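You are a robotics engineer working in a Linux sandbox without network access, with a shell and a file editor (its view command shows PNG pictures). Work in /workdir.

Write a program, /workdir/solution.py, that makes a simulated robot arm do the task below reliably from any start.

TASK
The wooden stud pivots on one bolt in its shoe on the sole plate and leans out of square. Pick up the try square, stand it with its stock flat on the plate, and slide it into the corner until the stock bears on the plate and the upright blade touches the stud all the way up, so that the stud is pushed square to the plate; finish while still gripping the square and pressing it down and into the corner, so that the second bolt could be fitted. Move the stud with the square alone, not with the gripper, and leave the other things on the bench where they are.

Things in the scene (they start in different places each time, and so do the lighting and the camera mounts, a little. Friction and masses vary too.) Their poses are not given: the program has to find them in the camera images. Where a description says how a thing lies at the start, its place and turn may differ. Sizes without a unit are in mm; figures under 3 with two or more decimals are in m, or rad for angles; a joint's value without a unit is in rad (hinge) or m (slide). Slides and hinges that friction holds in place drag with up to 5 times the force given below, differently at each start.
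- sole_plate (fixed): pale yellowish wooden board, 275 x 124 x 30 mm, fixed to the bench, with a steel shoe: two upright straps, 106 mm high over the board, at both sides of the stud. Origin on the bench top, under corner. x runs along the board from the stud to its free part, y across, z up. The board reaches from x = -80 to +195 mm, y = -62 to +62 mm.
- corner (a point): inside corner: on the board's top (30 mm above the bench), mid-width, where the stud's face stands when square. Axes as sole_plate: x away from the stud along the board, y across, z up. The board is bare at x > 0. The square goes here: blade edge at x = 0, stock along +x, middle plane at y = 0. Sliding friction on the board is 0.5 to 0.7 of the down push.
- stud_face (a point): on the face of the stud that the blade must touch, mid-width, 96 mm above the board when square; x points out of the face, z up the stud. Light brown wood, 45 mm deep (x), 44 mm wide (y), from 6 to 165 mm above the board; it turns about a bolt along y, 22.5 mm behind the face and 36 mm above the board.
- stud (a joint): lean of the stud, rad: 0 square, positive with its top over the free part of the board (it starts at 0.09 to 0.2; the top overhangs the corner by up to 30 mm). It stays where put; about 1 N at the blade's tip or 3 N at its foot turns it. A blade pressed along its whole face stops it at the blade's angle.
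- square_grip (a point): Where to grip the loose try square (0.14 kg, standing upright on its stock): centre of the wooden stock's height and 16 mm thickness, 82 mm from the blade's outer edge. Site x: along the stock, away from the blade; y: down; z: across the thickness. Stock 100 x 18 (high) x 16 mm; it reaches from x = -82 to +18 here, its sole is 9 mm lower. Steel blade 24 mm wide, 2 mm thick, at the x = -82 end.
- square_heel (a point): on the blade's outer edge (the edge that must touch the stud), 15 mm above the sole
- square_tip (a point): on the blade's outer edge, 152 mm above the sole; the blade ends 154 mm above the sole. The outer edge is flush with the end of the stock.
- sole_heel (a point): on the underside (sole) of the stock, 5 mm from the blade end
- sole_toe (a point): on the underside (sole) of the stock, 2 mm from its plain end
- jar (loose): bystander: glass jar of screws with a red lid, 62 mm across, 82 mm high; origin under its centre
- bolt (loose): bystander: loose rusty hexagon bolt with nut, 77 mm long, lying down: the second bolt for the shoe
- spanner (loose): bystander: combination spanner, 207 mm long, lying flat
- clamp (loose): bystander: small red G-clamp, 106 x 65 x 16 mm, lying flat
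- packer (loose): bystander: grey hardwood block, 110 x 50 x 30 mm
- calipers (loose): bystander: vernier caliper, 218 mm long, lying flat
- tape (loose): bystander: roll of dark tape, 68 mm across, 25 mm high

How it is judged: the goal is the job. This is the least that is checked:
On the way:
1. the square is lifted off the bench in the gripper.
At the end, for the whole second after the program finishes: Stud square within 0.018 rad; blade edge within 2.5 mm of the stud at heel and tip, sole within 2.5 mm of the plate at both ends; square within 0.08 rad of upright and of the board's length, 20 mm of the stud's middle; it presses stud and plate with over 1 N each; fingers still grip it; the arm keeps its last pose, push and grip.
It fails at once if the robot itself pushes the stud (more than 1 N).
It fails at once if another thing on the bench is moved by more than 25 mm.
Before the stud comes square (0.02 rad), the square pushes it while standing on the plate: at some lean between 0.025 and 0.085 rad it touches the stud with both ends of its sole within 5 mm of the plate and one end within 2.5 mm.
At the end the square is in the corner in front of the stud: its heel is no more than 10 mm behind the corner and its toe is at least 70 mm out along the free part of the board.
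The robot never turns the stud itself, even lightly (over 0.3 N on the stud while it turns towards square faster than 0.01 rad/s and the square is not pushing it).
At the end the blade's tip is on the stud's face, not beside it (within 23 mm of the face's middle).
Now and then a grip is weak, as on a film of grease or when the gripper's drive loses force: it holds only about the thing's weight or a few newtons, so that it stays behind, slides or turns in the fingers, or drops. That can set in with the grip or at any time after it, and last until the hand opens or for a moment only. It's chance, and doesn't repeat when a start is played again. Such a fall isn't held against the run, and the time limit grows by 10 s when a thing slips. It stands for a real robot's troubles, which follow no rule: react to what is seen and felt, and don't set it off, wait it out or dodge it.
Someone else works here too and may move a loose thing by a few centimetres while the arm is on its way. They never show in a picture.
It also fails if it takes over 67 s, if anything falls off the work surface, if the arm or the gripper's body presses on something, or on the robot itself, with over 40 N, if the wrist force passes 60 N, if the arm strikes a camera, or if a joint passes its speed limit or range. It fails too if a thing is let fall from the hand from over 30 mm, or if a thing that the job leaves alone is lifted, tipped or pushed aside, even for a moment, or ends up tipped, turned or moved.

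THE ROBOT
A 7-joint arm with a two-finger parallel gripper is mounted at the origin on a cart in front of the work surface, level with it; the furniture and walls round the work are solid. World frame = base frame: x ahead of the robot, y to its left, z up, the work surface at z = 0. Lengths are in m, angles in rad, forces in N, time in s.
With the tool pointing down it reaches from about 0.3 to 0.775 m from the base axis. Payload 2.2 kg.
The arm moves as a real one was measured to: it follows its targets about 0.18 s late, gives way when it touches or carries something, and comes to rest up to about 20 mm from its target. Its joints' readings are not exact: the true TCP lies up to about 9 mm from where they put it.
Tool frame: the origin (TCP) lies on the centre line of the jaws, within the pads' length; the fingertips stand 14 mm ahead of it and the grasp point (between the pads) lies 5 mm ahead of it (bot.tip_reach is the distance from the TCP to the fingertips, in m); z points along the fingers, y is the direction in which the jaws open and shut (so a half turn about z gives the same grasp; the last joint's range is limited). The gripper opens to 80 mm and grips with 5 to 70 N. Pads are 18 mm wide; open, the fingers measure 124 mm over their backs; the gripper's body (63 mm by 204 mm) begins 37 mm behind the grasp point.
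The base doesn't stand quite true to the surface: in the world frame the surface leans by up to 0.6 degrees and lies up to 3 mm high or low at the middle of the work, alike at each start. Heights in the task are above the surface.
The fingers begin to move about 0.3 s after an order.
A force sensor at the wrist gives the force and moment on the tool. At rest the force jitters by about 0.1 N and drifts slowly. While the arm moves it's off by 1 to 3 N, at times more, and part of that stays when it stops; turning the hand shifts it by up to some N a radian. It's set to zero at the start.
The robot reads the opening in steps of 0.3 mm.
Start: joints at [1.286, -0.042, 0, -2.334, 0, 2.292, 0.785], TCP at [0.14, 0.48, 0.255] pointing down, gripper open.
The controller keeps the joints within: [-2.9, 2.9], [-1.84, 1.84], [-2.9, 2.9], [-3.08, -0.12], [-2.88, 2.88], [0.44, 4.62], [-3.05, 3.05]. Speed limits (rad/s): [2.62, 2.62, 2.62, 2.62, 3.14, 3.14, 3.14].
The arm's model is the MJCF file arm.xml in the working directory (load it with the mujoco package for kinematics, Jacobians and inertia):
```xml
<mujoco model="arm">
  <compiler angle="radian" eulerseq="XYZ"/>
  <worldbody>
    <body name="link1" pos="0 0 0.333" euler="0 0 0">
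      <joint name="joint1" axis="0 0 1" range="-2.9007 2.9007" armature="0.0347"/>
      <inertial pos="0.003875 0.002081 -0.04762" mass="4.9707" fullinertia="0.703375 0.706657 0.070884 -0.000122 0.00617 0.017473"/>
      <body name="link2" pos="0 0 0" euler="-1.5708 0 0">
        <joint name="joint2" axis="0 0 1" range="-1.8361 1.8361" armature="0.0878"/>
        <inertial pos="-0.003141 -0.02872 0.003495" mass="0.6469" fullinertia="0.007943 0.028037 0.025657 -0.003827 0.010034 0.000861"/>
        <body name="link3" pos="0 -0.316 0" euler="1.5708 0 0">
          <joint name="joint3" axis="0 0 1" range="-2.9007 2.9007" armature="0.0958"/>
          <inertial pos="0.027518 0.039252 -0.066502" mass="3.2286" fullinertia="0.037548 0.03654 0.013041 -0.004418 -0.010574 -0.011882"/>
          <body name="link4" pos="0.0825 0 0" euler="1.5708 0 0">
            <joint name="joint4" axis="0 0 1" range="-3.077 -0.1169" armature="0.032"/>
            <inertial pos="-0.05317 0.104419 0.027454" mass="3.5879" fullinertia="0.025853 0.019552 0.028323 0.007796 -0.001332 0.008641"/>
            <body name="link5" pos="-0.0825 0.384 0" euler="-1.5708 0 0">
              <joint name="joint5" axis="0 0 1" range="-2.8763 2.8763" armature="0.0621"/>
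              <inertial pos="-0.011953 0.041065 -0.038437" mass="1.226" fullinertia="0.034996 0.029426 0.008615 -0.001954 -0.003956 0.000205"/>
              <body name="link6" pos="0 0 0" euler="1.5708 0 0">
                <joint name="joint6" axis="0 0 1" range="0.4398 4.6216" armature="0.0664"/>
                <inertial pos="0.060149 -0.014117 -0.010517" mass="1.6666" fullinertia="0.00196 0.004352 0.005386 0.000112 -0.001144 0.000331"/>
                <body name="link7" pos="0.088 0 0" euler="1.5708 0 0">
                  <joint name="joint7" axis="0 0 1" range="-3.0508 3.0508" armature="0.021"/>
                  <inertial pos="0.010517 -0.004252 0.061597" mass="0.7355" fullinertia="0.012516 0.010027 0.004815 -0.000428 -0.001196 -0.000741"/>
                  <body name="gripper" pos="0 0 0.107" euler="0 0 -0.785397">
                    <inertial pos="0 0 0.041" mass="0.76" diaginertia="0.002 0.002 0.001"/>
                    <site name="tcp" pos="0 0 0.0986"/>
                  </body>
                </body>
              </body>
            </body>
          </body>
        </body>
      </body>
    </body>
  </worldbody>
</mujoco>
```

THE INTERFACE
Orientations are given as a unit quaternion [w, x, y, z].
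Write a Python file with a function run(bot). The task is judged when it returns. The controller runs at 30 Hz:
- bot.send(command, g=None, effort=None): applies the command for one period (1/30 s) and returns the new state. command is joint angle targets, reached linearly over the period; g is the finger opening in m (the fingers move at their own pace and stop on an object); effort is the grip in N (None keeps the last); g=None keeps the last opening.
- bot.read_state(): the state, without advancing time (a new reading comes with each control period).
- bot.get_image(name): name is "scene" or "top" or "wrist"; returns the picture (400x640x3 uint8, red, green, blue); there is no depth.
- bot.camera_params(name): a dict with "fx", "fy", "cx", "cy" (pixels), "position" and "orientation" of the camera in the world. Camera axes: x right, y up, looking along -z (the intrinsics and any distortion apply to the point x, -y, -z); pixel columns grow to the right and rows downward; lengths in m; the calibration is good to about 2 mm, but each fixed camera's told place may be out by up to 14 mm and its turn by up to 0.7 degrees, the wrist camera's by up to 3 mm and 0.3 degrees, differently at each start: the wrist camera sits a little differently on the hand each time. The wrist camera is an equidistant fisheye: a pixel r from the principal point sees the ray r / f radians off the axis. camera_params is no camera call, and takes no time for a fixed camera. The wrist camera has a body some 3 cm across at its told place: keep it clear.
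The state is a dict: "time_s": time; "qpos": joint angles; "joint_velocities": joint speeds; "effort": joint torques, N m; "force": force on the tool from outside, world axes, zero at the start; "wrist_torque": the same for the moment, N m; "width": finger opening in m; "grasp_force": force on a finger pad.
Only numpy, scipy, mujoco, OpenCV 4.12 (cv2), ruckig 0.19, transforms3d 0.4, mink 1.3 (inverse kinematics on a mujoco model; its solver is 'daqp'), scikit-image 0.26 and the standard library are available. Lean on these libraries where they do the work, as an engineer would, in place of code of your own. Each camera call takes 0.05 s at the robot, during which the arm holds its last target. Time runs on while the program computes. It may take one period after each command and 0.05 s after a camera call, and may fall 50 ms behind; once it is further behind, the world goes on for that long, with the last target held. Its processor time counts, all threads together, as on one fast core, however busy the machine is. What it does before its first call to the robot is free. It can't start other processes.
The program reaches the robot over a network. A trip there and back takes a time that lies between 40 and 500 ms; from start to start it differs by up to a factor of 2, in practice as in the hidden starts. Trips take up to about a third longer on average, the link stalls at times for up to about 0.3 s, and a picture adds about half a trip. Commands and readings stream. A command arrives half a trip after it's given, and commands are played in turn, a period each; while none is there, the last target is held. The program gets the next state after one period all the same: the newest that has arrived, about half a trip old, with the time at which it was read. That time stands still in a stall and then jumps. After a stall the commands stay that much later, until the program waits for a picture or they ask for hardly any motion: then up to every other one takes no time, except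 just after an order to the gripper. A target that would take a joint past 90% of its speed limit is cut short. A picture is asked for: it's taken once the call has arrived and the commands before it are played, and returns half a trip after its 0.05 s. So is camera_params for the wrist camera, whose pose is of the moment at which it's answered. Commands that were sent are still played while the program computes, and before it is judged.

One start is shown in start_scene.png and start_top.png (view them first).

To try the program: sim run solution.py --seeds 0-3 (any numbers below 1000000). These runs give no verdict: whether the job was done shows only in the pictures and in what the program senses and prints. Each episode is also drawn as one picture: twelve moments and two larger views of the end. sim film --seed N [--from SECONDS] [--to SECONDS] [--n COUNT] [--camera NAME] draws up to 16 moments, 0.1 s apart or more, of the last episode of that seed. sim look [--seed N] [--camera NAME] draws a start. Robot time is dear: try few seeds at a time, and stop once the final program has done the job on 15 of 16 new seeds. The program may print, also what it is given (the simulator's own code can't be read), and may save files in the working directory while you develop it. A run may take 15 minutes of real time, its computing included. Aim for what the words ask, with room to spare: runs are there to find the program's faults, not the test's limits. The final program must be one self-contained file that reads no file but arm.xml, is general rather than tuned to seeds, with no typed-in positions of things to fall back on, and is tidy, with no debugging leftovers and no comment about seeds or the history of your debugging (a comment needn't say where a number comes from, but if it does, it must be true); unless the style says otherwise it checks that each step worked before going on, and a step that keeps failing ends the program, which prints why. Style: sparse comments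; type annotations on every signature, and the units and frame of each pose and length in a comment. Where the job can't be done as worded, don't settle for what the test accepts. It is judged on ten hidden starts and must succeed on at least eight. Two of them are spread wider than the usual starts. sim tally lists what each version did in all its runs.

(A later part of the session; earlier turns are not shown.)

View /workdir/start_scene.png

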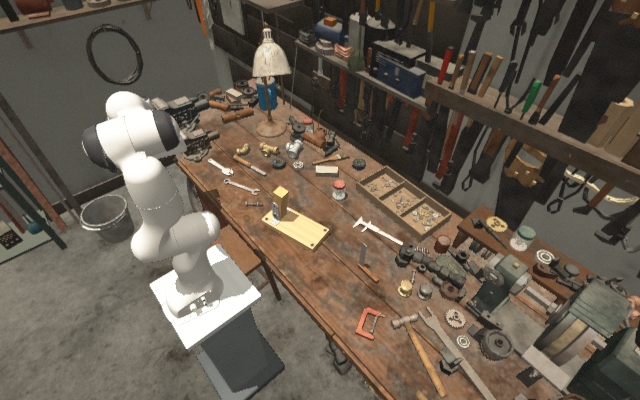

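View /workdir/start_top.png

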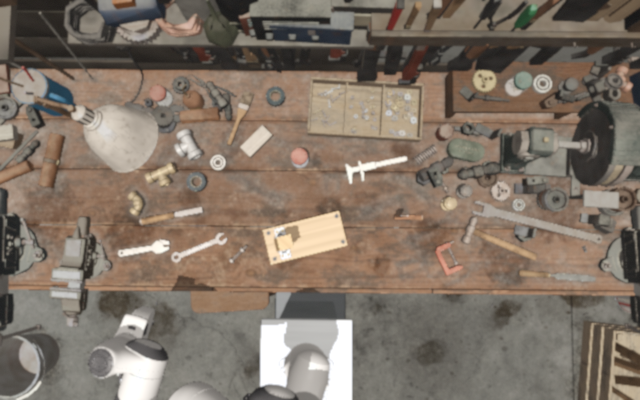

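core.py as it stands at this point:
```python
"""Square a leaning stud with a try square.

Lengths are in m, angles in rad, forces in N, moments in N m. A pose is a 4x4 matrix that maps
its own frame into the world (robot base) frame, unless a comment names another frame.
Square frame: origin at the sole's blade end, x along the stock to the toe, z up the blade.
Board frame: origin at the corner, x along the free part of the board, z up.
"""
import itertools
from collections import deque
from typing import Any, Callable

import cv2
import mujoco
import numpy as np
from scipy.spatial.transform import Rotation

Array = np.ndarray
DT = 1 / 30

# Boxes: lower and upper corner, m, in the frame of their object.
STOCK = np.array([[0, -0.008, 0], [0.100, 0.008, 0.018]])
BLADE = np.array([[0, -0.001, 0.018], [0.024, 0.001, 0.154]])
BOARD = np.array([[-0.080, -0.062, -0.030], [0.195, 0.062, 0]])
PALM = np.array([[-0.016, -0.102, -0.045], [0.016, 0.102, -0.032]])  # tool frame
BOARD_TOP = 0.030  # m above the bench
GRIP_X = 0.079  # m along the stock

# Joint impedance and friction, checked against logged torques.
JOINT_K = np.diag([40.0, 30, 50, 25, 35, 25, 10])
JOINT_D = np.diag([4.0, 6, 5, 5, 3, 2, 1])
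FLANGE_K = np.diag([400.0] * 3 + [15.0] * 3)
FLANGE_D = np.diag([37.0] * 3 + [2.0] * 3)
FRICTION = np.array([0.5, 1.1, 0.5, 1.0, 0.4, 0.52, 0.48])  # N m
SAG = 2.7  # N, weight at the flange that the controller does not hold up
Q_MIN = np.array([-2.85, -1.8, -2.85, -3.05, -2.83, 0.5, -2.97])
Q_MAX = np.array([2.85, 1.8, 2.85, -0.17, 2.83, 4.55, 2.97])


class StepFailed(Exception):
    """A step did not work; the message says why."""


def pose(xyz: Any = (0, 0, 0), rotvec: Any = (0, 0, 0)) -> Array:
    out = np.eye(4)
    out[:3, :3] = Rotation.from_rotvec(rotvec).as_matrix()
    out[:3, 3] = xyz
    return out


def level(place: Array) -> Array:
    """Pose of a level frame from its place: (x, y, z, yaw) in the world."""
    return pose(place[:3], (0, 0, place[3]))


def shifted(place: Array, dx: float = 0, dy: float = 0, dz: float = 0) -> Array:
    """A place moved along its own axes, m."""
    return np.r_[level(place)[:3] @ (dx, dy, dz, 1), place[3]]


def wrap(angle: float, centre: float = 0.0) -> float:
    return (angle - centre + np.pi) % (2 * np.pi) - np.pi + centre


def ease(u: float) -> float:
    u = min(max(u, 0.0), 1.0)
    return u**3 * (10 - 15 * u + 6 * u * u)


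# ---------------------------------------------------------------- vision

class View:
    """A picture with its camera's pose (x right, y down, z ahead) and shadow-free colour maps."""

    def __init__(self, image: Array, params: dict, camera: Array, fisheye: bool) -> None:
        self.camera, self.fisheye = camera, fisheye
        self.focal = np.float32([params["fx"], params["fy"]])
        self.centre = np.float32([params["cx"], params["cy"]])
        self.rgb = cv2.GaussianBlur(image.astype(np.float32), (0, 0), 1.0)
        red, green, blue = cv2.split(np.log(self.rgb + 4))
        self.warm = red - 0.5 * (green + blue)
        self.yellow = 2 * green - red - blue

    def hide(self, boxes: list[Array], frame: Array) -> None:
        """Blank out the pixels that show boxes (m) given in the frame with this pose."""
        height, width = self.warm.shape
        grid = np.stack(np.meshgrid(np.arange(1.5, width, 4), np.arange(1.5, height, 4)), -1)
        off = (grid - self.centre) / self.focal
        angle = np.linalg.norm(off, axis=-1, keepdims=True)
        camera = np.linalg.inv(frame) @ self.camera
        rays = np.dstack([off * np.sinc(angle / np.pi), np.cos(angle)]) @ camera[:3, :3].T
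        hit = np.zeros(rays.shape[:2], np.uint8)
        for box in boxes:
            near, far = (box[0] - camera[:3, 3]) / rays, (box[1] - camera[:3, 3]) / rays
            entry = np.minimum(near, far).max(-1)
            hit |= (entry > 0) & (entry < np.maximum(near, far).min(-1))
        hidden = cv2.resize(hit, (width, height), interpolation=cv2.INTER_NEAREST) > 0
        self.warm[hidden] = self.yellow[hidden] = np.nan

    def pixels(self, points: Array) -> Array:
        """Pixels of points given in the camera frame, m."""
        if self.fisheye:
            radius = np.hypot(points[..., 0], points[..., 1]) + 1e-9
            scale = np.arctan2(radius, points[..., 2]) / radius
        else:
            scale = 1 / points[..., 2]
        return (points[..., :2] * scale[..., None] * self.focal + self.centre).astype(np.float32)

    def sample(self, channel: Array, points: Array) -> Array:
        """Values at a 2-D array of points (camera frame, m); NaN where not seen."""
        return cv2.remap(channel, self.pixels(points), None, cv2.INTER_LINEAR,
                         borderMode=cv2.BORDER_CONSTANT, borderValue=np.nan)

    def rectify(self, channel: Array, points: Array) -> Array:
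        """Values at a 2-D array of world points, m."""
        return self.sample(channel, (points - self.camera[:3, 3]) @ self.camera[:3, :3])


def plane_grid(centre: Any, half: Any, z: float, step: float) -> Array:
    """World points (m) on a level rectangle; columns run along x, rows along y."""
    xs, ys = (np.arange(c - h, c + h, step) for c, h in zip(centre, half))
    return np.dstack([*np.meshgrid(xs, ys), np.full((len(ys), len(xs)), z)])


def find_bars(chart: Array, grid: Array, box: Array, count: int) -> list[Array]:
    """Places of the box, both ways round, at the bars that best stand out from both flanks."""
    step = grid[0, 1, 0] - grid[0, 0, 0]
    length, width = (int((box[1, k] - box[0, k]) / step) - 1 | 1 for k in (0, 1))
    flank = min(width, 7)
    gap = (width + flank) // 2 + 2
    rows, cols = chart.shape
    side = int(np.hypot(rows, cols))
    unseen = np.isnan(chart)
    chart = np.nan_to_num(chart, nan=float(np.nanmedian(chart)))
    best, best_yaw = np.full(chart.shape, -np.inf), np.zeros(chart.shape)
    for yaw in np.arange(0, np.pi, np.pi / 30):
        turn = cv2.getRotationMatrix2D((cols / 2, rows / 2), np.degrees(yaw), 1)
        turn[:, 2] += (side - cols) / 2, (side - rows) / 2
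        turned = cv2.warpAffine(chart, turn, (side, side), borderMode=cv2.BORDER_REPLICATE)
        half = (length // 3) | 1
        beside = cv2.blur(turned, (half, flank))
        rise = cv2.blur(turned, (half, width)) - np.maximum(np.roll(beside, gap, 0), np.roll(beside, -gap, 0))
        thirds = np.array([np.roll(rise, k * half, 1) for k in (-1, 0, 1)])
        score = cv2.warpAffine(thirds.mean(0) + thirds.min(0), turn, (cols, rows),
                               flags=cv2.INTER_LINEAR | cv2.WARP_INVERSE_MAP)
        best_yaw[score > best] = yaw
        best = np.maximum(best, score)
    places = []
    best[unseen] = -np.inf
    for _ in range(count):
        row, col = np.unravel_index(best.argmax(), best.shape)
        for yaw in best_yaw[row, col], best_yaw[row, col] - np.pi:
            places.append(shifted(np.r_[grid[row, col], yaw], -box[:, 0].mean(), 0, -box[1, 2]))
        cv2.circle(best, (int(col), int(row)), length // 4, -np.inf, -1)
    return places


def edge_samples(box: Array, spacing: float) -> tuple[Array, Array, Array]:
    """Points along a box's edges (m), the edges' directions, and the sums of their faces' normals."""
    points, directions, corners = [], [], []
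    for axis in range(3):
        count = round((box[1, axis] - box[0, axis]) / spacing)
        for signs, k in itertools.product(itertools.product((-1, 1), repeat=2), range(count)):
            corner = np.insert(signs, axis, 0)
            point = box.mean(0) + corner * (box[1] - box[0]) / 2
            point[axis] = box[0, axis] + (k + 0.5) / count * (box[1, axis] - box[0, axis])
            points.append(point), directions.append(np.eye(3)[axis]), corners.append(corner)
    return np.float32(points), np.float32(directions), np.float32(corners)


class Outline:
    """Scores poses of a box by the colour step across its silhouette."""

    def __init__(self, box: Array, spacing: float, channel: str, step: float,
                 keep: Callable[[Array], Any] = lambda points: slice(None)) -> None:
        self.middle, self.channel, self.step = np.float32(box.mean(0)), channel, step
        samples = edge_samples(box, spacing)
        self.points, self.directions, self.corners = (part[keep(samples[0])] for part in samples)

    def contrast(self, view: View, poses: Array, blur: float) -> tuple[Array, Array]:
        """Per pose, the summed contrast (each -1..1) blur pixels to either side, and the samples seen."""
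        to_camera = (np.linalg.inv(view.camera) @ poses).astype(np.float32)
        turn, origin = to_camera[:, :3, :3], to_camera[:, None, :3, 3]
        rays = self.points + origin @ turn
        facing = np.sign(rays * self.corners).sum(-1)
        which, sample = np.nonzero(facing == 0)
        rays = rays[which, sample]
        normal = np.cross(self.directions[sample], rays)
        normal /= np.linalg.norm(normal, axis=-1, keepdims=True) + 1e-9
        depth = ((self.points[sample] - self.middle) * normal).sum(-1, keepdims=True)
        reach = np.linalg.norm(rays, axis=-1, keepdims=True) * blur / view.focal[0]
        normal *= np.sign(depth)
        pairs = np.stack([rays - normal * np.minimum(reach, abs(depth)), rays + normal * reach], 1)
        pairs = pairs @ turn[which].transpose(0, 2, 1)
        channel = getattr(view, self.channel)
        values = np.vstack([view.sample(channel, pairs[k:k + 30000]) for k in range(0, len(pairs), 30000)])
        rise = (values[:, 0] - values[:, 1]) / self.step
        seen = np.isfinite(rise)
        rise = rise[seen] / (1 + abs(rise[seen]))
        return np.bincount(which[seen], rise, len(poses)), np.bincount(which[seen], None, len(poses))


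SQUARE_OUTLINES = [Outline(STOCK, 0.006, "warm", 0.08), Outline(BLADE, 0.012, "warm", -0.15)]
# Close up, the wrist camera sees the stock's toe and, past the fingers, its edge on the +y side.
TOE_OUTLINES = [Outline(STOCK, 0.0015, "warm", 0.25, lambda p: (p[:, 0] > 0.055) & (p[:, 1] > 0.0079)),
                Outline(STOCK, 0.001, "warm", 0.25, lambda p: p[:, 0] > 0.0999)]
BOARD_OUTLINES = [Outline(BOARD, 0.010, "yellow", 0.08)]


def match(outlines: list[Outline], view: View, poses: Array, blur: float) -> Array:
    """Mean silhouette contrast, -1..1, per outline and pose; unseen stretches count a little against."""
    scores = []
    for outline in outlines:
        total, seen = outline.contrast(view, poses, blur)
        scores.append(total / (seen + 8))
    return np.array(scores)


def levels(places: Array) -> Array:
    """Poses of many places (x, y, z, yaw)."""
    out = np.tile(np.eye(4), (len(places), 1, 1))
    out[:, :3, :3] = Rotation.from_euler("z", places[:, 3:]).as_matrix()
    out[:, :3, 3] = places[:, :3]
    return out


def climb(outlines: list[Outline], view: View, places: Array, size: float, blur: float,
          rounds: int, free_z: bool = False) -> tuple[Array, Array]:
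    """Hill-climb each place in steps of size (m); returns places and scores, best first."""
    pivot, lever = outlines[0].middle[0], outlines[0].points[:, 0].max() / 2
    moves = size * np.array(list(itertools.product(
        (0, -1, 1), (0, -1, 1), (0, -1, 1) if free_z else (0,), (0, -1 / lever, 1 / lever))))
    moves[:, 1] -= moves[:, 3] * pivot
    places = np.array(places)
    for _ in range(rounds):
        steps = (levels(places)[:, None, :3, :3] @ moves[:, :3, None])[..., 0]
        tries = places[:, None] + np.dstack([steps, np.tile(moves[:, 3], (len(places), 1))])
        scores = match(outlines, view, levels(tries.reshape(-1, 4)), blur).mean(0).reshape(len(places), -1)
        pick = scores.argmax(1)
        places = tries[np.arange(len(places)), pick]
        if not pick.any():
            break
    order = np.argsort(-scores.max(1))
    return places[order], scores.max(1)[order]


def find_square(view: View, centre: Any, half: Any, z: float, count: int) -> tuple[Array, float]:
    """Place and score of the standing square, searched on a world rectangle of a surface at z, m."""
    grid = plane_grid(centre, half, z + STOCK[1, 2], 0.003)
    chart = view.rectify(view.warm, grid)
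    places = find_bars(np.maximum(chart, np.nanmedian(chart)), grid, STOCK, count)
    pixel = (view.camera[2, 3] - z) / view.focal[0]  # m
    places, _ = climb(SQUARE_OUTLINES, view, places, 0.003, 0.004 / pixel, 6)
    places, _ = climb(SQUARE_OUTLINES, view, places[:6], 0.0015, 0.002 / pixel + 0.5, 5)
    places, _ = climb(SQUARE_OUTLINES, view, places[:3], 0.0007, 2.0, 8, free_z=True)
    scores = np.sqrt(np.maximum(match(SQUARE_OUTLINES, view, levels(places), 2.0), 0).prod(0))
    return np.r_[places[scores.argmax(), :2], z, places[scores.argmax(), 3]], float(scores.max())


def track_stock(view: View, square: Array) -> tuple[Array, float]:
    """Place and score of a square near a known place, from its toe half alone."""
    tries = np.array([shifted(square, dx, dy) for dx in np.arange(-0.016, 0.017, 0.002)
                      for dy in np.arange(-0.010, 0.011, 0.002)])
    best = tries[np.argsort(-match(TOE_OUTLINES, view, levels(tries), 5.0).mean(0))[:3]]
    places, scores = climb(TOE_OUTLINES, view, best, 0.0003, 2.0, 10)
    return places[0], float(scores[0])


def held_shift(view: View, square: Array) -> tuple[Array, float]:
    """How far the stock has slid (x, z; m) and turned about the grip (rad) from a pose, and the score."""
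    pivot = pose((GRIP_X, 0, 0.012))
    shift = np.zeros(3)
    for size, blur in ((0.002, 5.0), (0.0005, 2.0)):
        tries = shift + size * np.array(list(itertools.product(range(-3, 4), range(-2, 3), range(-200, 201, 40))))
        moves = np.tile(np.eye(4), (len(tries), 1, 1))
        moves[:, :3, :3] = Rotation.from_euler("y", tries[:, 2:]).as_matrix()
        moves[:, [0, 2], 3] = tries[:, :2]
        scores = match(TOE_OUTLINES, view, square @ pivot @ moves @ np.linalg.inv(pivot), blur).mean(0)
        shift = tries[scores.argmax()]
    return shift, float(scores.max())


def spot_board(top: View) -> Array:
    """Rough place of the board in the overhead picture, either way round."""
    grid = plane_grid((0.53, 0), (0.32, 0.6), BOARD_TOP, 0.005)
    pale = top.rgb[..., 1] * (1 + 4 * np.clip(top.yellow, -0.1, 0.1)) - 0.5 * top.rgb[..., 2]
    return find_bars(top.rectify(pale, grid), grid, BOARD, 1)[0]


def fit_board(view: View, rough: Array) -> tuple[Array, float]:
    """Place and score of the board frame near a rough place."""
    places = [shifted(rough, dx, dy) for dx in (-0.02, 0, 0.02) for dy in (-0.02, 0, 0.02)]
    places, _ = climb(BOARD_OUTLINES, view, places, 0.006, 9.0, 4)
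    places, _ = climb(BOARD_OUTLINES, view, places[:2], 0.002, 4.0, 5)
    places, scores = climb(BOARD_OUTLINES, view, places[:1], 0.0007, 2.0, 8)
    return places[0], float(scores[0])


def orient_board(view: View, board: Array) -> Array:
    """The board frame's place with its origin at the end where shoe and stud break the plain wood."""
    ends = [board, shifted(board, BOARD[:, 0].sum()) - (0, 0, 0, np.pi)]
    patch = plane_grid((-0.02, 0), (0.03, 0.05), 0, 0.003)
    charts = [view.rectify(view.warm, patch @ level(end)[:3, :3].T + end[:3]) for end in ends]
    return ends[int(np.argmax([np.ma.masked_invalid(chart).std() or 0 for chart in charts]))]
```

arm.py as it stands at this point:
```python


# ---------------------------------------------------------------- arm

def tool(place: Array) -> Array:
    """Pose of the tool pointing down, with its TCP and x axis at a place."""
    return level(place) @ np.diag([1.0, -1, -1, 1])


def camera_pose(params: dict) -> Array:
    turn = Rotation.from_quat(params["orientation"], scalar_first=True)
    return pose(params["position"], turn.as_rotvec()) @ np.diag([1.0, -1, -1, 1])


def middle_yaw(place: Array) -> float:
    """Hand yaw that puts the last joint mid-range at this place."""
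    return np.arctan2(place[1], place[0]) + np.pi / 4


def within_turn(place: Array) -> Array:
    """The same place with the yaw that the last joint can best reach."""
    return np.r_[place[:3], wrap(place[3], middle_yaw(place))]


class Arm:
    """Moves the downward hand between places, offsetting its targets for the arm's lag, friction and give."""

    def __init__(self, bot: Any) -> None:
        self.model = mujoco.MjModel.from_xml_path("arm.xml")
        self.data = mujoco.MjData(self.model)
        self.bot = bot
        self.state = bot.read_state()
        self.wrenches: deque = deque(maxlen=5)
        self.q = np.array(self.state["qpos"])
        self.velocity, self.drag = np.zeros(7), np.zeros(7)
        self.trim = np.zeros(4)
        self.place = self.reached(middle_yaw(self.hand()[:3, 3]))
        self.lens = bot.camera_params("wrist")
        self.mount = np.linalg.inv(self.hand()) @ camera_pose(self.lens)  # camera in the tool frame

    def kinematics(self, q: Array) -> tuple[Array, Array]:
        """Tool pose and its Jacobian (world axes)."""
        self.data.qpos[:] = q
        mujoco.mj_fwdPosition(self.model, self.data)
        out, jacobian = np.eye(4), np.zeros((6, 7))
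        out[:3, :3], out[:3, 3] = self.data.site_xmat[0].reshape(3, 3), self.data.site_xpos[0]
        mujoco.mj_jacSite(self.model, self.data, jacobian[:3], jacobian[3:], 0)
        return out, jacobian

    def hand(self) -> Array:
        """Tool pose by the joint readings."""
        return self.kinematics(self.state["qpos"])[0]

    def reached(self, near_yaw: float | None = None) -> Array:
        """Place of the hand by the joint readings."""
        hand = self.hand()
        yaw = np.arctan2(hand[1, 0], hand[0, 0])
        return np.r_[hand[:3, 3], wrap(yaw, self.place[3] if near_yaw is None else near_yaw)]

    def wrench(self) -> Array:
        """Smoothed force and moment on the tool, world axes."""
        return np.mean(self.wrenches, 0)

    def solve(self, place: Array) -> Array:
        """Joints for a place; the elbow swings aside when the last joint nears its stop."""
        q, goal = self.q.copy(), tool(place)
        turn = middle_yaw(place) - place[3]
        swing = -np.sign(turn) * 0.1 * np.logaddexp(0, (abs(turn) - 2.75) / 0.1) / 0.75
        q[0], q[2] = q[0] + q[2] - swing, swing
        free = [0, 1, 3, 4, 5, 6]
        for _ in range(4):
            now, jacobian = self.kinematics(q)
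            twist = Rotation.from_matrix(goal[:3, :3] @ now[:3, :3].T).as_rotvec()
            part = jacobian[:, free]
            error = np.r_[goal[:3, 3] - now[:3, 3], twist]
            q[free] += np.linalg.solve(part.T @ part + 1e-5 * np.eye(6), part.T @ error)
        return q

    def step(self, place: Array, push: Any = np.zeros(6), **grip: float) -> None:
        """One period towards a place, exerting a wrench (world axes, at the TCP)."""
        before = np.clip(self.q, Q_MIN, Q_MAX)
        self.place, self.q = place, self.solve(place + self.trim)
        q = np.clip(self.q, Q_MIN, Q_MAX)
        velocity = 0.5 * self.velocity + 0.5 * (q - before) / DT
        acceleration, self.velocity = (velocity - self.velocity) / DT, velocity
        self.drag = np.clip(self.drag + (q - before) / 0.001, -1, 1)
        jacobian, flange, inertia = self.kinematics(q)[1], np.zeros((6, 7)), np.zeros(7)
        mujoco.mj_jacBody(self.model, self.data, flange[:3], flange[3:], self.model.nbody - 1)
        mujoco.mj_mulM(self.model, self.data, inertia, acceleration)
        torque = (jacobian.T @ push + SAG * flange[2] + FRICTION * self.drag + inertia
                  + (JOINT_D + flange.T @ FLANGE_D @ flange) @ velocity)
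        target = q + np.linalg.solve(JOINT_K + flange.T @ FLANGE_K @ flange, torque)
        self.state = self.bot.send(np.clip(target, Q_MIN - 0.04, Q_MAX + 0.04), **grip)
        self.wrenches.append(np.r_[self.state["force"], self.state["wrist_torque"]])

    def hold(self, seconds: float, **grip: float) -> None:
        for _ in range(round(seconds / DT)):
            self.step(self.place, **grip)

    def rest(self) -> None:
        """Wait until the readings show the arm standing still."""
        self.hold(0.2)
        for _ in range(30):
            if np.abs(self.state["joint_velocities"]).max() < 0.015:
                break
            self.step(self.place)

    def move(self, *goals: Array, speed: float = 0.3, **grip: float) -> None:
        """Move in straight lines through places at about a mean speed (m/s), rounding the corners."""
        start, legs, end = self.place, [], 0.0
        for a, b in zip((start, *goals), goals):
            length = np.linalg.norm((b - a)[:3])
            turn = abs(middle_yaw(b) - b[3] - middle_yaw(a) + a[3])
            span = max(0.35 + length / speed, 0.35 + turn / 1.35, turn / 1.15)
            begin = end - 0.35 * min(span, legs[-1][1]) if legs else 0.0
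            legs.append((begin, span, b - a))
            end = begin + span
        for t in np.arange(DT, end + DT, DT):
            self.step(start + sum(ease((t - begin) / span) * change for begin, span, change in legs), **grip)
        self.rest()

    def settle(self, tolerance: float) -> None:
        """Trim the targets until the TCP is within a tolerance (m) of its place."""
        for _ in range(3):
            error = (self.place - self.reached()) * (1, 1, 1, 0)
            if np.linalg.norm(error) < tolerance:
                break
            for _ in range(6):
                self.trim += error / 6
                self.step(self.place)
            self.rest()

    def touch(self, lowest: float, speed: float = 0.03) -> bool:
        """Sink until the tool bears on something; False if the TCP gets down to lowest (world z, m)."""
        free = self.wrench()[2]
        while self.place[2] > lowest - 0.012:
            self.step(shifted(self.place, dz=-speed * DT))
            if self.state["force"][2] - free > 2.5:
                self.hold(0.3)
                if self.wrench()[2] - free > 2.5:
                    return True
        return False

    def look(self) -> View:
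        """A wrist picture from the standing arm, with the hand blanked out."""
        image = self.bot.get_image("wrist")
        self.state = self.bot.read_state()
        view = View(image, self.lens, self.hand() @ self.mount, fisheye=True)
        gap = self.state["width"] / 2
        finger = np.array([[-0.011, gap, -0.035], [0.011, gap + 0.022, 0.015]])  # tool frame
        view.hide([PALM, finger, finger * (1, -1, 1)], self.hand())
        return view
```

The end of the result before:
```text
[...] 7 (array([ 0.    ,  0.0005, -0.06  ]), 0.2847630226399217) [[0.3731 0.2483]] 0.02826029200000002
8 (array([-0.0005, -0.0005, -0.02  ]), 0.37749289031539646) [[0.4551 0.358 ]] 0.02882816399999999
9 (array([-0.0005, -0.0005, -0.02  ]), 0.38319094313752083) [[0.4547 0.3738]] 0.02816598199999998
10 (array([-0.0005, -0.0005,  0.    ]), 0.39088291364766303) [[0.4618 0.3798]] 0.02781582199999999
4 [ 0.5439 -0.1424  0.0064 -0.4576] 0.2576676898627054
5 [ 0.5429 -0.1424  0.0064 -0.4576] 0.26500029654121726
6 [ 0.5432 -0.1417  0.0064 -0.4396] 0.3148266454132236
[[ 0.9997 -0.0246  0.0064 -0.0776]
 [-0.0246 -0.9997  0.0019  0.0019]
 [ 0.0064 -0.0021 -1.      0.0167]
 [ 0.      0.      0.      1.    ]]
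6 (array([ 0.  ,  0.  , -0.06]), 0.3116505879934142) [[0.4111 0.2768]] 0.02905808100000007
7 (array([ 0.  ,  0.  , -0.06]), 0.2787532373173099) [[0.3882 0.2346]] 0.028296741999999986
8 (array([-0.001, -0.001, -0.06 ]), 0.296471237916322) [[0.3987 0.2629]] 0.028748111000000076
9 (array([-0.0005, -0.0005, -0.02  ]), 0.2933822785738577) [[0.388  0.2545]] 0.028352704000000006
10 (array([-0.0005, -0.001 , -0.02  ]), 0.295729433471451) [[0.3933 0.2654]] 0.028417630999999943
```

```bash
cd /workdir; python - <<'E'
s=open('core.py').read()
s=s.replace('''    best = tries[np.argsort(-match(TOE_OUTLINES, view, levels(tries), 5.0).mean(0))[:3]]
    places, scores = climb(TOE_OUTLINES, view, best, 0.0003, 2.0, 10)
    return places[0], float(scores[0])
''','''    best = tries[np.argsort(-match(TOE_OUTLINES, view, levels(tries), 5.0).mean(0))[:3]]
    places, _ = climb(TOE_OUTLINES, view, best, 0.0003, 2.0, 10)
    return places[0], float(match(TOE_OUTLINES, view, levels(places[:1]), 2.0).min())
''')
s=s.replace('''poses, blur).mean(0)
        shift''','XX').replace('''np.linalg.inv(pivot), blur).mean(0)
        shift = tries[scores.argmax()]
    return shift, float(scores.max())''','''np.linalg.inv(pivot), blur)
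        best = scores.mean(0).argmax()
        shift = tries[best]
    return shift, float(scores[:, best].min())''')
open('core.py','w').write(s)
s=open('arm.py').read()
s=s.replace("        self.trim = np.zeros(4)\n","        self.trim = np.zeros(4)  # added to the place: m, m, m, rad\n        self.load = 0.0  # N carried\n")
s=s.replace("SAG * flange[2]","(SAG + self.load) * flange[2]")
a=s.index("        for t in np.arange(DT, end");b=s.index("    def settle")
s=s[:a]+'''        limit = max(np.linalg.norm(self.wrench()[:3]), 3) + 8
        t, rate, blocked = 0.0, 1.0, None
        while t < end and rate > 0:
            t += rate * DT
            self.step(start + sum(ease((t - begin) / span) * change for begin, span, change in legs), **grip)
            if blocked is not None:
                rate -= 0.25
            elif np.linalg.norm(self.wrench()[:3]) > limit:
                blocked = self.reached()
        if blocked is not None:
            self.yield_to(blocked)
            raise StepFailed("the hand met something on its way")
        self.rest()

    def yield_to(self, place: Array, push: Any = np.zeros(6)) -> None:
        """Bring the target to a place and let a wrench (world axes) fade."""
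        start = self.place
        for u in map(ease, np.linspace(0.1, 1, 12)):
            self.step(start + u * (place - start), (1 - u) * push)
        self.rest()

'''+s[b:]
s=s.replace("deque(maxlen=5)","deque([np.zeros(6)], maxlen=5)").replace("speed: float = 0.03)","speed: float = 0.022)")
a=s.index("    def look")
s=s[:a]+'''    def look(self, hide_fingers: bool = True) -> View:
        """A wrist picture from the standing arm, with the hand blanked out."""
        image = self.bot.get_image("wrist")
        self.state = self.bot.read_state()
        view = View(image, self.lens, self.hand() @ self.mount, fisheye=True)
        gap = self.state["width"] / 2
        finger = np.array([[-0.011, gap, -0.035], [0.011, gap + 0.022, 0.015]])  # tool frame
        view.hide([PALM, finger, finger * (1, -1, 1)] if hide_fingers else [PALM], self.hand())
        return view
'''
open('arm.py','w').write(s)
E
cat > task.py <<'E'


# ---------------------------------------------------------------- the job

# Hand places (world) from which the wrist camera covers the arm's reach.
LOOKOUTS = np.array([[0.53, -0.20, 0.32, 0], [0.45, -0.40, 0.32, -0.7],
                     [0.60, -0.10, 0.32, -1.2], [0.50, 0.20, 0.32, 0]])
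HOVER = 0.22  # m, TCP above the surface: the fingers clear the blade
OPENING = 0.05  # m
GRIP = 70.0  # N
TIP_GAP = 0.0045  # m between fingertips and sole
WEIGHT = 1.4  # N, of the square
RUN_UP = 0.045  # m from the corner to the heel at set-down, clear of the stud's overhang
PRESS_DOWN, PRESS_IN = 20.0, 26.0  # N
HEEL_MOMENT = 0.7  # N m about the TCP: keeps the load mid-sole while the stud resists the blade
SENSOR_LEVER = 0.2056  # m from the TCP up to the point that wrist moments refer to


class Job:
    """The steps of the job. All places are (x, y, z, yaw) in the world, as the joint readings put it."""

    def __init__(self, bot: Any) -> None:
        self.bot, self.arm = bot, Arm(bot)
        self.board = np.zeros(4)
        self.bench_z = 0.0
        self.grip_z = bot.tip_reach + TIP_GAP  # m, TCP above the sole
        self.held: Array | None = None  # pose of the square in the tool frame
        self.clear_spot = np.zeros(4)  # last hand place with the whole stock over one surface

    def off_board(self, place: Array) -> float:
        """Level distance from the board's outline, m; 0 over the board."""
        local = np.linalg.solve(level(self.board), np.r_[place[:3], 1])[:2]
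        return float(np.linalg.norm(local - np.clip(local, BOARD[0, :2], BOARD[1, :2])))

    def surface_z(self, place: Array) -> float:
        return self.bench_z if self.off_board(place) > 0 else self.board[2]

    def rise(self, z: float) -> None:
        if self.arm.place[2] < z - 0.001:
            self.arm.move(np.r_[self.arm.place[:2], z, self.arm.place[3]])

    def find_board(self) -> View:
        """Locate the board from overhead, then closely; returns the close view."""
        params = self.bot.camera_params("top")
        for _ in range(2):
            rough = spot_board(View(self.bot.get_image("top"), params, camera_pose(params), fisheye=False))
            self.arm.move(np.r_[shifted(rough, BOARD[:, 0].mean())[:2], LOOKOUTS[0, 2:]], speed=0.4)
            view = self.arm.look()
            board, score = fit_board(view, rough)
            print("DBG board", rough, board, score)
            if score > 0.2:
                self.board = orient_board(view, board)
                return view
            self.arm.move(LOOKOUTS[1])
        raise StepFailed("the sole plate was not found")

    def hover_over(self, square: Array) -> Array | None:
        """Bring the open hand above the square near a place; returns its place, or None if it is not there."""
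        for _ in range(3):
            self.rise(square[2] + HOVER)
            self.arm.move(within_turn(shifted(square, GRIP_X + 0.02, 0, HOVER)), speed=0.35, g=OPENING)
            view, middle = self.arm.look(), shifted(square, 0.05)
            heights = {self.bench_z, self.board[2]} if self.off_board(middle) < 0.03 else {self.bench_z}
            found = [find_square(view, middle[:2], (0.12, 0.12), z, 4) for z in heights]
            seen, score = max(found, key=lambda f: f[1] * (f[0][2] == self.surface_z(shifted(f[0], 0.05))))
            print("DBG hover", found)
            if score < 0.22:
                return None
            seen[3] = wrap(seen[3], self.arm.place[3])
            if np.linalg.norm((seen - square)[:2]) < 0.025 and abs(seen[3] - self.arm.place[3]) < 0.3:
                return seen
            square = seen
        return None

    def search(self, view: View | None) -> Array:
        """Look over the bench until the hand hovers above the square; returns its place."""
        for k, lookout in enumerate([None, *LOOKOUTS]):
            if lookout is not None:
                self.rise(HOVER + BOARD_TOP)
                self.arm.move(lookout, speed=0.35, g=0.08)
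                view = self.arm.look()
            elif view is None:
                continue
            found = [find_square(view, (0.52, 0), (0.25, 0.62), self.bench_z, 16)]
            if self.held is not None:
                found.append(find_square(view, shifted(self.board, 0.1)[:2], (0.11, 0.11), self.board[2], 3))
            square, score = max(found, key=lambda f: f[1])
            print("DBG search", found)
            if score > 0.31 - 0.02 * k and 0.28 < np.hypot(*shifted(square, GRIP_X)[:2]) < 0.79:
                square = self.hover_over(square)
                if square is not None:
                    return square
        raise LookupError("no standing try square was found")

    def sight(self, square: Array) -> Array:
        """The square's place, from close above it."""
        seen, score = track_stock(self.arm.look(hide_fingers=False), square)
        print("DBG sight", seen - square, score)
        if score < 0.1:
            raise StepFailed("the square is not where it was seen")
        return np.r_[shifted(seen, GRIP_X)[:3], square[3]]

    def grasp(self, square: Array) -> None:
        """Straddle the stock, feel for the surface with the fingertips, and grip just above it."""
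        arm = self.arm
        arm.move(shifted(square, GRIP_X + 0.025, 0, 0.07), speed=0.2)
        grip = self.sight(square)
        arm.move(shifted(grip, dz=0.036), speed=0.15)
        if not arm.touch(grip[2] - 0.002):
            raise StepFailed("no surface was felt beside the square")
        error = arm.reached()[2] - self.bot.tip_reach - grip[2]
        print("DBG touch", error, arm.wrench())
        if error > 0.015:
            raise StepFailed("a fingertip landed on something")
        if self.off_board(grip) > 0 and self.held is None:
            self.bench_z += error
            self.board[2] = self.bench_z + BOARD_TOP
        grip[2] += error
        arm.move(shifted(grip, dz=self.grip_z))
        seen = self.sight(shifted(grip, -GRIP_X))
        if np.linalg.norm((seen - arm.reached())[:2]) > 0.003:
            arm.move(shifted(seen, dz=self.grip_z))
        arm.settle(0.0015)
        arm.hold(0.6, g=0.0, effort=GRIP)
        for _ in range(30):
            if arm.state["grasp_force"] > 0.8 * GRIP:
                break
            arm.hold(DT)
        self.clear_spot = arm.place
        square = shifted(np.r_[arm.reached()[:2], grip[2], arm.reached()[3]], -GRIP_X)
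        square, _ = track_stock(arm.look(hide_fingers=False), square)
        self.held = np.linalg.solve(arm.hand(), level(square))
        print("DBG held", self.held[:3, 3], _, arm.state["width"], arm.state["grasp_force"], arm.wrench())
        self.check_fingers()

    def check_fingers(self) -> None:
        if not 0.013 < self.arm.state["width"] < 0.019:
            raise StepFailed("the stock is not between the fingers")
        if self.arm.state["grasp_force"] < 0.4 * GRIP:
            raise StepFailed("the grip is weak")

    def check_grip(self) -> View:
        """Make sure that the square sits in the fingers as it was gripped; returns the picture used."""
        self.check_fingers()
        view = self.arm.look(hide_fingers=False)
        shift, score = held_shift(view, self.arm.hand() @ self.held)
        print("DBG grip", shift, score, self.arm.wrench())
        if score < 0.1 or (np.abs(shift) > (0.004, 0.003, 0.16)).any():
            raise StepFailed("the square has slipped in the fingers")
        return view

    def carry(self) -> None:
        """Lift the square and bring it, upright and in line, just above the board in front of the stud."""
        arm = self.arm
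        on_board = self.off_board(arm.place) == 0
        arm.load = WEIGHT
        arm.move(shifted(arm.place, 0.008, 0, 0.014) if on_board else shifted(arm.place, dz=0.022), speed=0.08)
        self.check_grip()
        goal = shifted(self.board, RUN_UP + GRIP_X, 0, self.grip_z + 0.014)
        yaws = within_turn(goal)[3] + np.array([0, -2 * np.pi, 2 * np.pi])
        goal[3] = min(yaws[abs(yaws - middle_yaw(goal)) < 3.4], key=lambda yaw: abs(yaw - arm.place[3]))
        if not on_board:
            lifted = np.r_[arm.place[:2], goal[2], arm.place[3]]
            line = np.linspace(goal, np.r_[lifted[:3], goal[3]], 40)
            turn_spot = next((place for place in line if self.off_board(place) > 0.10), line[-1])
            behind = (goal - turn_spot)[:3] @ level(goal)[:3, 0]
            arm.move(lifted, shifted(turn_spot, max(behind, 0)), speed=0.2)
            if self.off_board(arm.place) > 0.09:
                self.clear_spot = arm.place
            self.check_grip()
        arm.move(goal, speed=0.2)
        self.clear_spot = goal
        board, score = fit_board(self.check_grip(), self.board)
        print("DBG over", board - self.board, score)
        if score > 0.2 and np.linalg.norm((board - self.board)[:2]) < 0.02:
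            self.board = board
        goal = np.r_[shifted(self.board, RUN_UP + GRIP_X)[:2], goal[2], wrap(self.board[3], goal[3])]
        if np.linalg.norm((goal - arm.reached()) * (1, 1, 0, 0.15)) > 0.003:
            arm.move(goal)

    def heel_x(self) -> float:
        """Distance of the square's heel from the corner along the board, m."""
        return float(np.linalg.solve(level(self.board), self.arm.hand() @ self.held)[0, 3])

    def press_home(self) -> None:
        """Stand the square on the board, slide it into the corner and leave it pressed there."""
        arm = self.arm
        free = arm.wrench()
        if not arm.touch(self.board[2] + self.grip_z - 0.008):
            raise StepFailed("the board was not felt under the square")
        axes = level(arm.place)[:3, :3]
        start, contact_z, travel = arm.place, arm.reached()[2], self.heel_x()
        print("DBG contact", contact_z - self.board[2] - self.grip_z, travel, arm.wrench() - free)
        extra = np.zeros(3)  # integral terms: push in, push down (N), heel moment (N m)
        push, steady = np.zeros(6), 0
        try:
            for t in np.arange(0, 9, DT):
                force, moment = (arm.wrench() - free).reshape(2, 3) @ axes
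                felt = np.array([force[0], force[2], moment[1] + SENSOR_LEVER * force[0]])
                loading, sliding, homing = ease(t / 0.7), ease((t - 1.0) / 2.6), ease((t - 3.4) / 1.0)
                drive = 0.45 * PRESS_DOWN * ease((t - 0.9) / 0.5)
                wanted = np.array([drive + homing * (PRESS_IN - drive), loading * PRESS_DOWN, loading * HEEL_MOMENT])
                extra += 1.5 * DT * (wanted - felt) * (t > 4.4, t > 0.7, t > 0.7)
                extra = np.clip(extra, (-10, -8, -1.0), (10, 8, 1.2))
                inward, down, heel = wanted + extra
                push = np.r_[axes @ (-inward, 0, -down), axes @ (0, -heel, 0)]
                arm.step(shifted(start, -travel * sliding, 0, (contact_z - start[2]) * loading), push)
                self.check_fingers()
                if arm.reached()[2] < contact_z - 0.003 or self.heel_x() < -0.011:
                    raise StepFailed("the fingers slid on the stock")
                settled = t > 4.6 and (abs(wanted - felt) < (3, 3, 0.25)).all()
                steady = steady + 1 if settled and np.abs(arm.state["joint_velocities"]).max() < 0.01 else 0
                if steady >= 10:
                    break
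            print("DBG end", self.heel_x(), arm.reached()[2] - contact_z, felt, extra, np.linalg.solve(level(self.board), arm.hand() @ self.held)[:3].ravel())
            self.check_grip()
            if self.heel_x() > 0.005:
                raise StepFailed("the square stopped short of the corner")
            if (abs(wanted - felt) > (8, 8, 0.5)).any():
                raise StepFailed("the square does not bear evenly in the corner")
        except StepFailed:
            arm.yield_to(arm.reached(), push)
            self.clear_spot = arm.place
            raise

    def let_go(self) -> Array:
        """Stand the square down if it is still in the fingers, and open; returns its likely place."""
        arm = self.arm
        if 0.008 < arm.state["width"] < 0.03:
            if np.linalg.norm((self.clear_spot - arm.place)[:2]) > 0.01:
                arm.move(np.r_[self.clear_spot[:2], arm.place[2], self.clear_spot[3]], speed=0.12)
            resting_z = self.surface_z(arm.place) + self.grip_z
            if arm.reached()[2] > resting_z + 0.004:
                arm.touch(resting_z + 0.006, speed=0.035)
                arm.hold(0.4, effort=5.0)
                arm.move(np.r_[arm.place[:2], resting_z - 0.002, arm.place[3]], speed=0.06)
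        arm.load = 0.0
        arm.hold(0.8, g=OPENING)
        return shifted(np.r_[arm.place[:2], self.surface_z(arm.place), arm.place[3]], -GRIP_X)

    def do(self) -> None:
        square = self.search(self.find_board())
        for _ in range(5):
            try:
                self.grasp(square)
                self.carry()
                self.press_home()
                return
            except StepFailed as failure:
                print(f"Starting over: {failure}.")
            square = self.hover_over(self.let_go())
            if square is None:
                square = self.search(None)
        raise StepFailed("five attempts failed")


def run(bot: Any) -> None:
    try:
        Job(bot).do()
        print("The square is pressed into the corner.")
    except (StepFailed, LookupError) as failure:
        print(f"Giving up: {failure}.")
E
cat > side.py <<'E'


_do = Job.do
def _do2(self):
    _do(self)
    arm = self.arm
    arm.step = lambda *a, **k: Arm.step(arm, *a, **k)
    for _ in range(10): self.bot.send(self.bot.log[-1][0])
    arm.yield_to(arm.reached()); arm.load = 0; arm.hold(0.8, g=0.05); self.rise(0.27)
    b = self.board.copy(); b[3] += np.pi / 2
    p = within_turn(shifted(b, 0.12, -0.03, 0.21)); arm.move(np.r_[p[:2], .27, p[3]], p); arm.look()
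    pickle.dump(self.board, open('data/board%d.pkl' % (zlib.crc32(self.bot.par['top']['position'].tobytes()) % 100000), 'wb'))
Job.do = _do2
E
cat core.py arm.py task.py wrap.py side.py > dev.py; sim run dev.py --seeds 0,2,4
```

```text
seed 0: ran (52.93 s, 0.72 s of it while the program computed)
  peaks (forces smoothed over 0.04 s; joint_speed as a share of its limit): {'wrist_N': 31.97, 'joint_speed': 0.69}
  printed:
    [2.7] DBG board [ 0.5666 -0.0575  0.03    1.1519] [ 0.5662 -0.0682  0.03    1.1519] 0.40187363772643137
    [2.7] DBG search [(array([ 0.6013, -0.2169,  0.    , -3.1409]), 0.39691929884659105)]
    [6.5] DBG hover [(array([ 0.6126, -0.2189,  0.    , -3.1429]), 0.4170806146787539)]
    [8.1] DBG sight [ 0.0003  0.0008  0.     -0.006 ] 0.3523316752342951
    [10.1] DBG touch 0.006610214902704569 [-2.7971  1.1426  4.6335  0.2199  0.3464 -0.0704]
    [10.9] DBG sight [-0.0046  0.0023  0.     -0.006 ] 0.337675116956234
    [12.9] DBG held [-0.0782  0.0002  0.0189] 0.3414832789983068 0.015552 69.63112929937779 [-0.9684 -0.8166 -0.0885 -0.0975 -0.0368 -0.0043]
    [13.9] DBG grip [0.   0.   0.02] 0.35509873429934186 [-1.088  -1.0023 -1.7039 -0.1038  0.0091 -0.0035]
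    [19.1] DBG grip [ 0.001 -0.002 -0.22 ] 0.34827608703857377 [-1.7807 -3.0336 -1.4741 -0.4537  0.2207  0.0315]
    [19.1] Starting over: the square has slipped in the fingers.
    [24.7] DBG hover [(array([ 0.5632, -0.1532,  0.0066, -1.9737]), 0.3393136781421893)]
    [26.3] DBG sight [-0.0029  0.0005  0.     -0.012 ] 0.3136184417775699
    [29.0] DBG touch 0.0002846804559110405 [-5.025   0.3455  7.1064  0.2616  0.7461 -0.0093]
    [30.0] DBG sight [-0.0021  0.0008  0.      0.006 ] 0.3176195566498098
    [31.6] DBG held [-0.0785  0.0013  0.0162] 0.31763107524741263 0.015552 69.82284307479858 [-0.4128 -1.7224 -0.0356 -0.1053 -0.0668 -0.0046]
    [32.7] DBG grip [0. 0. 0.] 0.34572899767330717 [-0.4181 -1.6798 -1.5265 -0.1406 -0.0522 -0.0095]
    [33.8] DBG grip [0. 0. 0.] 0.3462212163777578 [-0.5534 -1.6026 -1.8336 -0.1414 -0.048  -0.0135]
    [35.4] DBG grip [-0.0005 -0.0005  0.    ] 0.27153058704875765 [-0.3796 -2.0334 -1.7897 -0.1629 -0.0527 -0.0136]
    [35.4] DBG over [-0.001   0.0005  0.      0.0072] 0.464419423817442
    [37.0] DBG contact -0.0012457569843490127 0.0474620843196198 [-1.4264  0.449   4.8422  0.2248  0.2467  0.0421]
    [46.0] DBG end -0.002752198968926183 -0.0002557536181558018 [26.0617 20.013   0.2997] [ 3.1831 -1.3969  1.2   ] [ 0.9999 -0.0051 -0.0104 -0.0028  0.0051  1.     -0.0019 -0.0004  0.0104  0.0019  0.9999 -0.001 ]
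    [46.2] DBG grip [-0.0005 -0.0005  0.    ] 0.26452440608825 [-10.8311 -25.8953  18.2163  -4.7979   1.9773   0.0724]
    [51.5] The square is pressed into the corner.
    data/r25614.pkl
seed 2: stopped at 67.00 s: out of time (67.0 s, 1.26 s of it while the program computed)
  peaks (forces smoothed over 0.04 s; joint_speed as a share of its limit): {'wrist_N': 32.21, 'joint_speed': 0.69}; upsets: ['try_square was moved 19 mm at 4.5 s']
  printed:
    [2.6] DBG board [ 0.5522 -0.0197  0.03    1.2566] [ 0.5451 -0.0332  0.03    1.2084] 0.42076583711450244
    [2.6] DBG search [(array([ 0.4679, -0.4891,  0.    ,  1.4414]), 0.31988503210032615)]
    [5.4] DBG hover [(array([ 0.4949, -0.5146,  0.    ,  1.3634]), 0.3657033394264509)]
    [6.3] DBG hover [(array([ 0.4936, -0.5108,  0.    ,  1.3614]), 0.39246522855349997)]
    [8.0] Starting over: the hand met something on its way.
    [10.7] DBG hover [(array([ 0.4932, -0.5115,  0.    ,  1.3634]), 0.39961827849675663)]
    [12.3] DBG sight [-0.0034 -0.0004  0.      0.    ] 0.18283103530605635
    [14.4] DBG touch 0.007712071560268709 [-2.5116  2.0387  4.0308  0.368   0.4134  0.0552]
    [15.1] DBG sight [0.0035 0.0042 0.     0.012 ] 0.16846584874604428
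    [16.6] DBG held [-0.0792  0.0005  0.0174] 0.1657572364700692 0.015552 69.9394690990448 [-0.0433 -0.0909 -0.1266 -0.0599 -0.007  -0.0016]
    [17.7] DBG grip [ 0.    0.   -0.06] 0.18247173584642865 [-0.6813  0.2542 -1.3861  0.0074  0.0866  0.0057]
    [21.6] DBG grip [-0.0005 -0.0005  0.06  ] 0.36297988887166693 [-0.5431  0.2947 -1.5168 -0.0804 -0.0843 -0.0023]
    [23.2] DBG grip [-0.001 -0.001 -0.06 ] 0.27674835991291774 [-0.5787  0.0836 -1.5287 -0.0889 -0.0861  0.    ]
    [23.2] DBG over [0.0019 0.0014 0.     0.    ] 0.40033062705053735
    [24.9] DBG contact -0.0021596040049594936 0.047127274325067206 [-0.8657  0.1078  4.3007  0.0496  0.2332  0.013 ]
    [33.9] DBG end -0.002299693568798579 -0.00025453687509127687 [26.0052 20.0429  0.1155] [ 2.5519 -1.3931  1.2   ] [ 0.9997 -0.0122 -0.0214 -0.0023  0.0121  0.9999 -0.0041 -0.003   0.0215  0.0039  0.9998 -0.003 ]
    [34.0] DBG grip [-0.001 -0.001 -0.06 ] 0.27787223351853235 [ -9.2025 -24.4364  18.5135  -5.0272   1.6397   0.0777]
    [34.6] Starting over: the square does not bear evenly in the corner.
    [37.8] DBG hover [(array([ 0.5889,  0.0785,  0.0377, -1.901 ]), 0.47706488520395707), (array([ 0.5935,  0.0858,  0.0077, -1.901 ]), 0.48375561602410105)]
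    [39.5] DBG sight [-0.0029  0.0002  0.     -0.006 ] 0.31651670095466433
    [42.0] DBG touch -0.0010254294776646106 [-3.3497 -0.0308  4.4511 -0.0938  0.3988 -0.0304]
    [42.7] DBG sight [-0.0016 -0.0001  0.      0.    ] 0.2792931067801657
    [43.6] DBG held [-0.0791  0.      0.0166] 0.2783051095015946 0.015552 69.88937973976135 [-0.3123  0.0403  0.0232 -0.017  -0.0867 -0.0007]
    [44.7] DBG grip [0.     0.0005 0.    ] 0.2813308373803184 [-0.5581  0.0626 -1.269  -0.0954 -0.069   0.0028]
    [45.8] DBG grip [ 0.      0.0005 -0.06  ] 0.2813220522588208 [-0.6266  0.3246 -1.8614 -0.059  -0.082   0.0033]
    [45.8] DBG over [-0.001   0.0004  0.      0.0072] 0.4053829722464658
    [47.0] DBG contact -0.002067203377829223 0.044760329610415886 [-0.419  -0.2453  2.9447 -0.095   0.1679 -0.0143]
    [55.9] DBG end -0.002880827210334519 -0.0003075664672365086 [26.0261 20.1245  0.0565] [ 2.9408 -1.7061  1.2   ] [ 0.9999  0.0051 -0.009  -0.0029 -0.0051  1.      0.0013 -0.0009  0.009  -0.0013  1.     -0.002 ]
    [56.2] DBG grip [ 0.    0.   -0.06] 0.28925461215632303 [ -9.4138 -24.2219  18.2743  -5.042    1.7117   0.113 ]
    [56.9] Starting over: the square does not bear evenly in the corner.
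    [59.9] DBG hover [(array([ 0.5908,  0.0791,  0.0377, -1.915 ]), 0.4828001465075767), (array([ 0.5939,  0.084 ,  0.0077, -1.915 ]), 0.4816300312595038)]
    [61.6] DBG sight [-0.0042 -0.0006  0.      0.006 ] 0.3122308591292018
    [64.1] DBG touch -0.0010515832482642096 [-3.4151 -0.1089  5.0929 -0.1467  0.4011 -0.0429]
    [64.9] DBG sight [-0.0015  0.      0.      0.    ] 0.27446467611229136
    [65.8] DBG held [-0.0797  0.0009  0.0168] 0.2850565395894505 0.015552 69.9367368221283 [-0.4468  0.0873 -0.136  -0.0395 -0.0795  0.0027]
    [66.7] DBG grip [0.   0.   0.02] 0.29402706976092996 [-0.3949 -0.151  -1.4687 -0.0992 -0.0838  0.0036]
seed 4: stopped at 67.00 s: out of time (67.0 s, 1.06 s of it while the program computed)
  peaks (forces smoothed over 0.04 s; joint_speed as a share of its limit): {'wrist_N': 31.88, 'joint_speed': 0.69}
  printed:
    [2.3] DBG board [0.4072 0.0003 0.03   1.2566] [ 0.4239 -0.0056  0.03    1.2095] 0.4877472463757096
    [2.3] DBG search [(array([ 0.5032, -0.3496,  0.    ,  1.2566]), 0.41285328499658847)]
    [5.0] DBG hover [(array([ 0.5065, -0.3463,  0.    ,  1.2426]), 0.43671030918563863)]
    [6.7] DBG sight [-0.0028 -0.0015  0.      0.024 ] 0.28753223150968554
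    [8.7] DBG touch 0.006993682707417752 [-2.7211  1.5746  4.7367  0.2303  0.4648  0.0234]
    [9.5] DBG sight [0.0054 0.0022 0.     0.03  ] 0.28805090457201005
    [11.0] DBG held [-0.0798  0.0013  0.0176] 0.3214803455131395 0.015552 69.94975447654724 [-0.0894  0.0629  0.3951 -0.0333 -0.0124  0.0078]
    [12.1] DBG grip [-0.0005 -0.001  -0.06  ] 0.24459457707901797 [ 0.1936 -0.0612 -1.4387  0.0011 -0.0477  0.0049]
    [15.6] DBG grip [-0.0005 -0.001   0.02  ] 0.3123247383073682 [ 0.9393  0.4413 -1.6673 -0.0871 -0.0986 -0.0128]
    [17.4] DBG grip [-0.001  -0.0015 -0.06  ] 0.2516593548158805 [ 0.8083  0.4472 -1.4721 -0.0691 -0.104  -0.0127]
    [17.4] DBG over [-0.0018 -0.0029  0.      0.0062] 0.34386128470625565
    [19.1] DBG contact -0.0013078324936067406 0.04426626759295236 [-0.7472  0.0523  2.7696  0.1015  0.1242  0.0196]
    [28.2] DBG end -0.0010012445121154272 -0.0001906227432775104 [26.0059 19.9869  0.1286] [ 1.5483 -2.2975  1.2   ] [ 0.9998 -0.0151 -0.0114 -0.001   0.015   0.9999 -0.0066 -0.0018  0.0115  0.0064  0.9999 -0.0016]
    [28.3] DBG grip [-0.0005 -0.001   0.    ] 0.25205737520896254 [ -7.9005 -24.0386  18.4374  -5.0313   1.5765   0.0774]
    [28.9] Starting over: the square does not bear evenly in the corner.
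    [32.0] DBG hover [(array([ 0.4673,  0.1022,  0.037 , -1.915 ]), 0.4456543353846798), (array([ 0.4709,  0.1087,  0.007 , -1.899 ]), 0.45437040530857825)]
    [33.7] DBG sight [-0.0056 -0.0016  0.      0.018 ] 0.2407444581566822
    [36.2] DBG touch -0.0005420019117893388 [-4.7519  0.057   9.3418 -0.2361  0.8396 -0.0862]
    [37.0] DBG sight [-0.0028 -0.0002  0.      0.012 ] 0.26016165959160953
    [38.0] DBG held [-0.0785  0.0023  0.0175] 0.2510568166949919 0.015552 69.94558453559875 [ 0.9633  0.4549 -0.3518 -0.0346 -0.125  -0.0087]
    [39.0] DBG grip [ 0.     -0.0005 -0.06  ] 0.24457819578016088 [ 0.8278  0.207  -1.4269 -0.0928 -0.1026 -0.0131]
    [40.0] DBG grip [ 0.     -0.0005 -0.06  ] 0.2460510250447052 [ 0.8452  1.0086 -1.7151 -0.0462 -0.1024 -0.0094]
    [40.0] DBG over [ 0.0011 -0.0001  0.     -0.0072] 0.3823291845127152
    [41.3] DBG contact -0.0012265923160603917 0.044942126762053065 [-1.4298 -0.6708  6.3519 -0.0187  0.3691  0.027 ]
    [50.3] DBG end -0.0010525130968627426 -0.00011396664833342174 [26.0268 20.0202  0.1575] [ 1.399  -2.6348  1.2   ] [ 0.9995 -0.0314 -0.0081 -0.0011  0.0314  0.9995  0.0017 -0.0051  0.008  -0.002   1.     -0.0014]
    [50.5] DBG grip [0.0005 0.     0.    ] 0.2614379157977445 [ -7.9711 -23.4814  18.2976  -4.9401   1.6327   0.1412]
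    [51.1] Starting over: the square does not bear evenly in the corner.
    [54.1] DBG hover [(array([ 0.4655,  0.1023,  0.037 , -1.901 ]), 0.44588159092736285), (array([ 0.4701,  0.1097,  0.007 , -1.899 ]), 0.45166301638507134)]
    [55.9] DBG sight [-0.0048 -0.0014  0.      0.006 ] 0.23664982470550708
    [58.4] DBG touch -0.0005509399720917407 [-4.8346 -0.2549  9.3899 -0.2354  0.8466 -0.0824]
    [59.2] DBG sight [-0.0029  0.      0.      0.012 ] 0.250225856634123
    [60.1] DBG held [-0.079   0.0024  0.0175] 0.2562287559488877 0.015552 69.88607883453369 [ 0.8924  0.5278 -0.047  -0.029  -0.1044 -0.0064]
    [61.0] DBG grip [ 0.    0.   -0.06] 0.24559794272673094 [ 0.9403  0.3987 -1.4575 -0.0895 -0.1004 -0.0133]
    [62.1] DBG grip [ 0.     -0.0005 -0.06  ] 0.25429270496325834 [ 1.1112  0.7688 -1.6946 -0.0495 -0.1038 -0.0101]
    [62.1] DBG over [-0.0011  0.0001  0.      0.0072] 0.35877000275426185
    [63.3] DBG contact -0.0012185930896843125 0.044017569863032506 [-1.0838 -0.3205  3.6685  0.0055  0.1966  0.0251]
seed 0 drawn, picture: /workdir/pics/film_8_0.png
seed 2 drawn, picture: /workdir/pics/film_8_2.png
seed 4 drawn, picture: /workdir/pics/film_8_4.png
3 run
```

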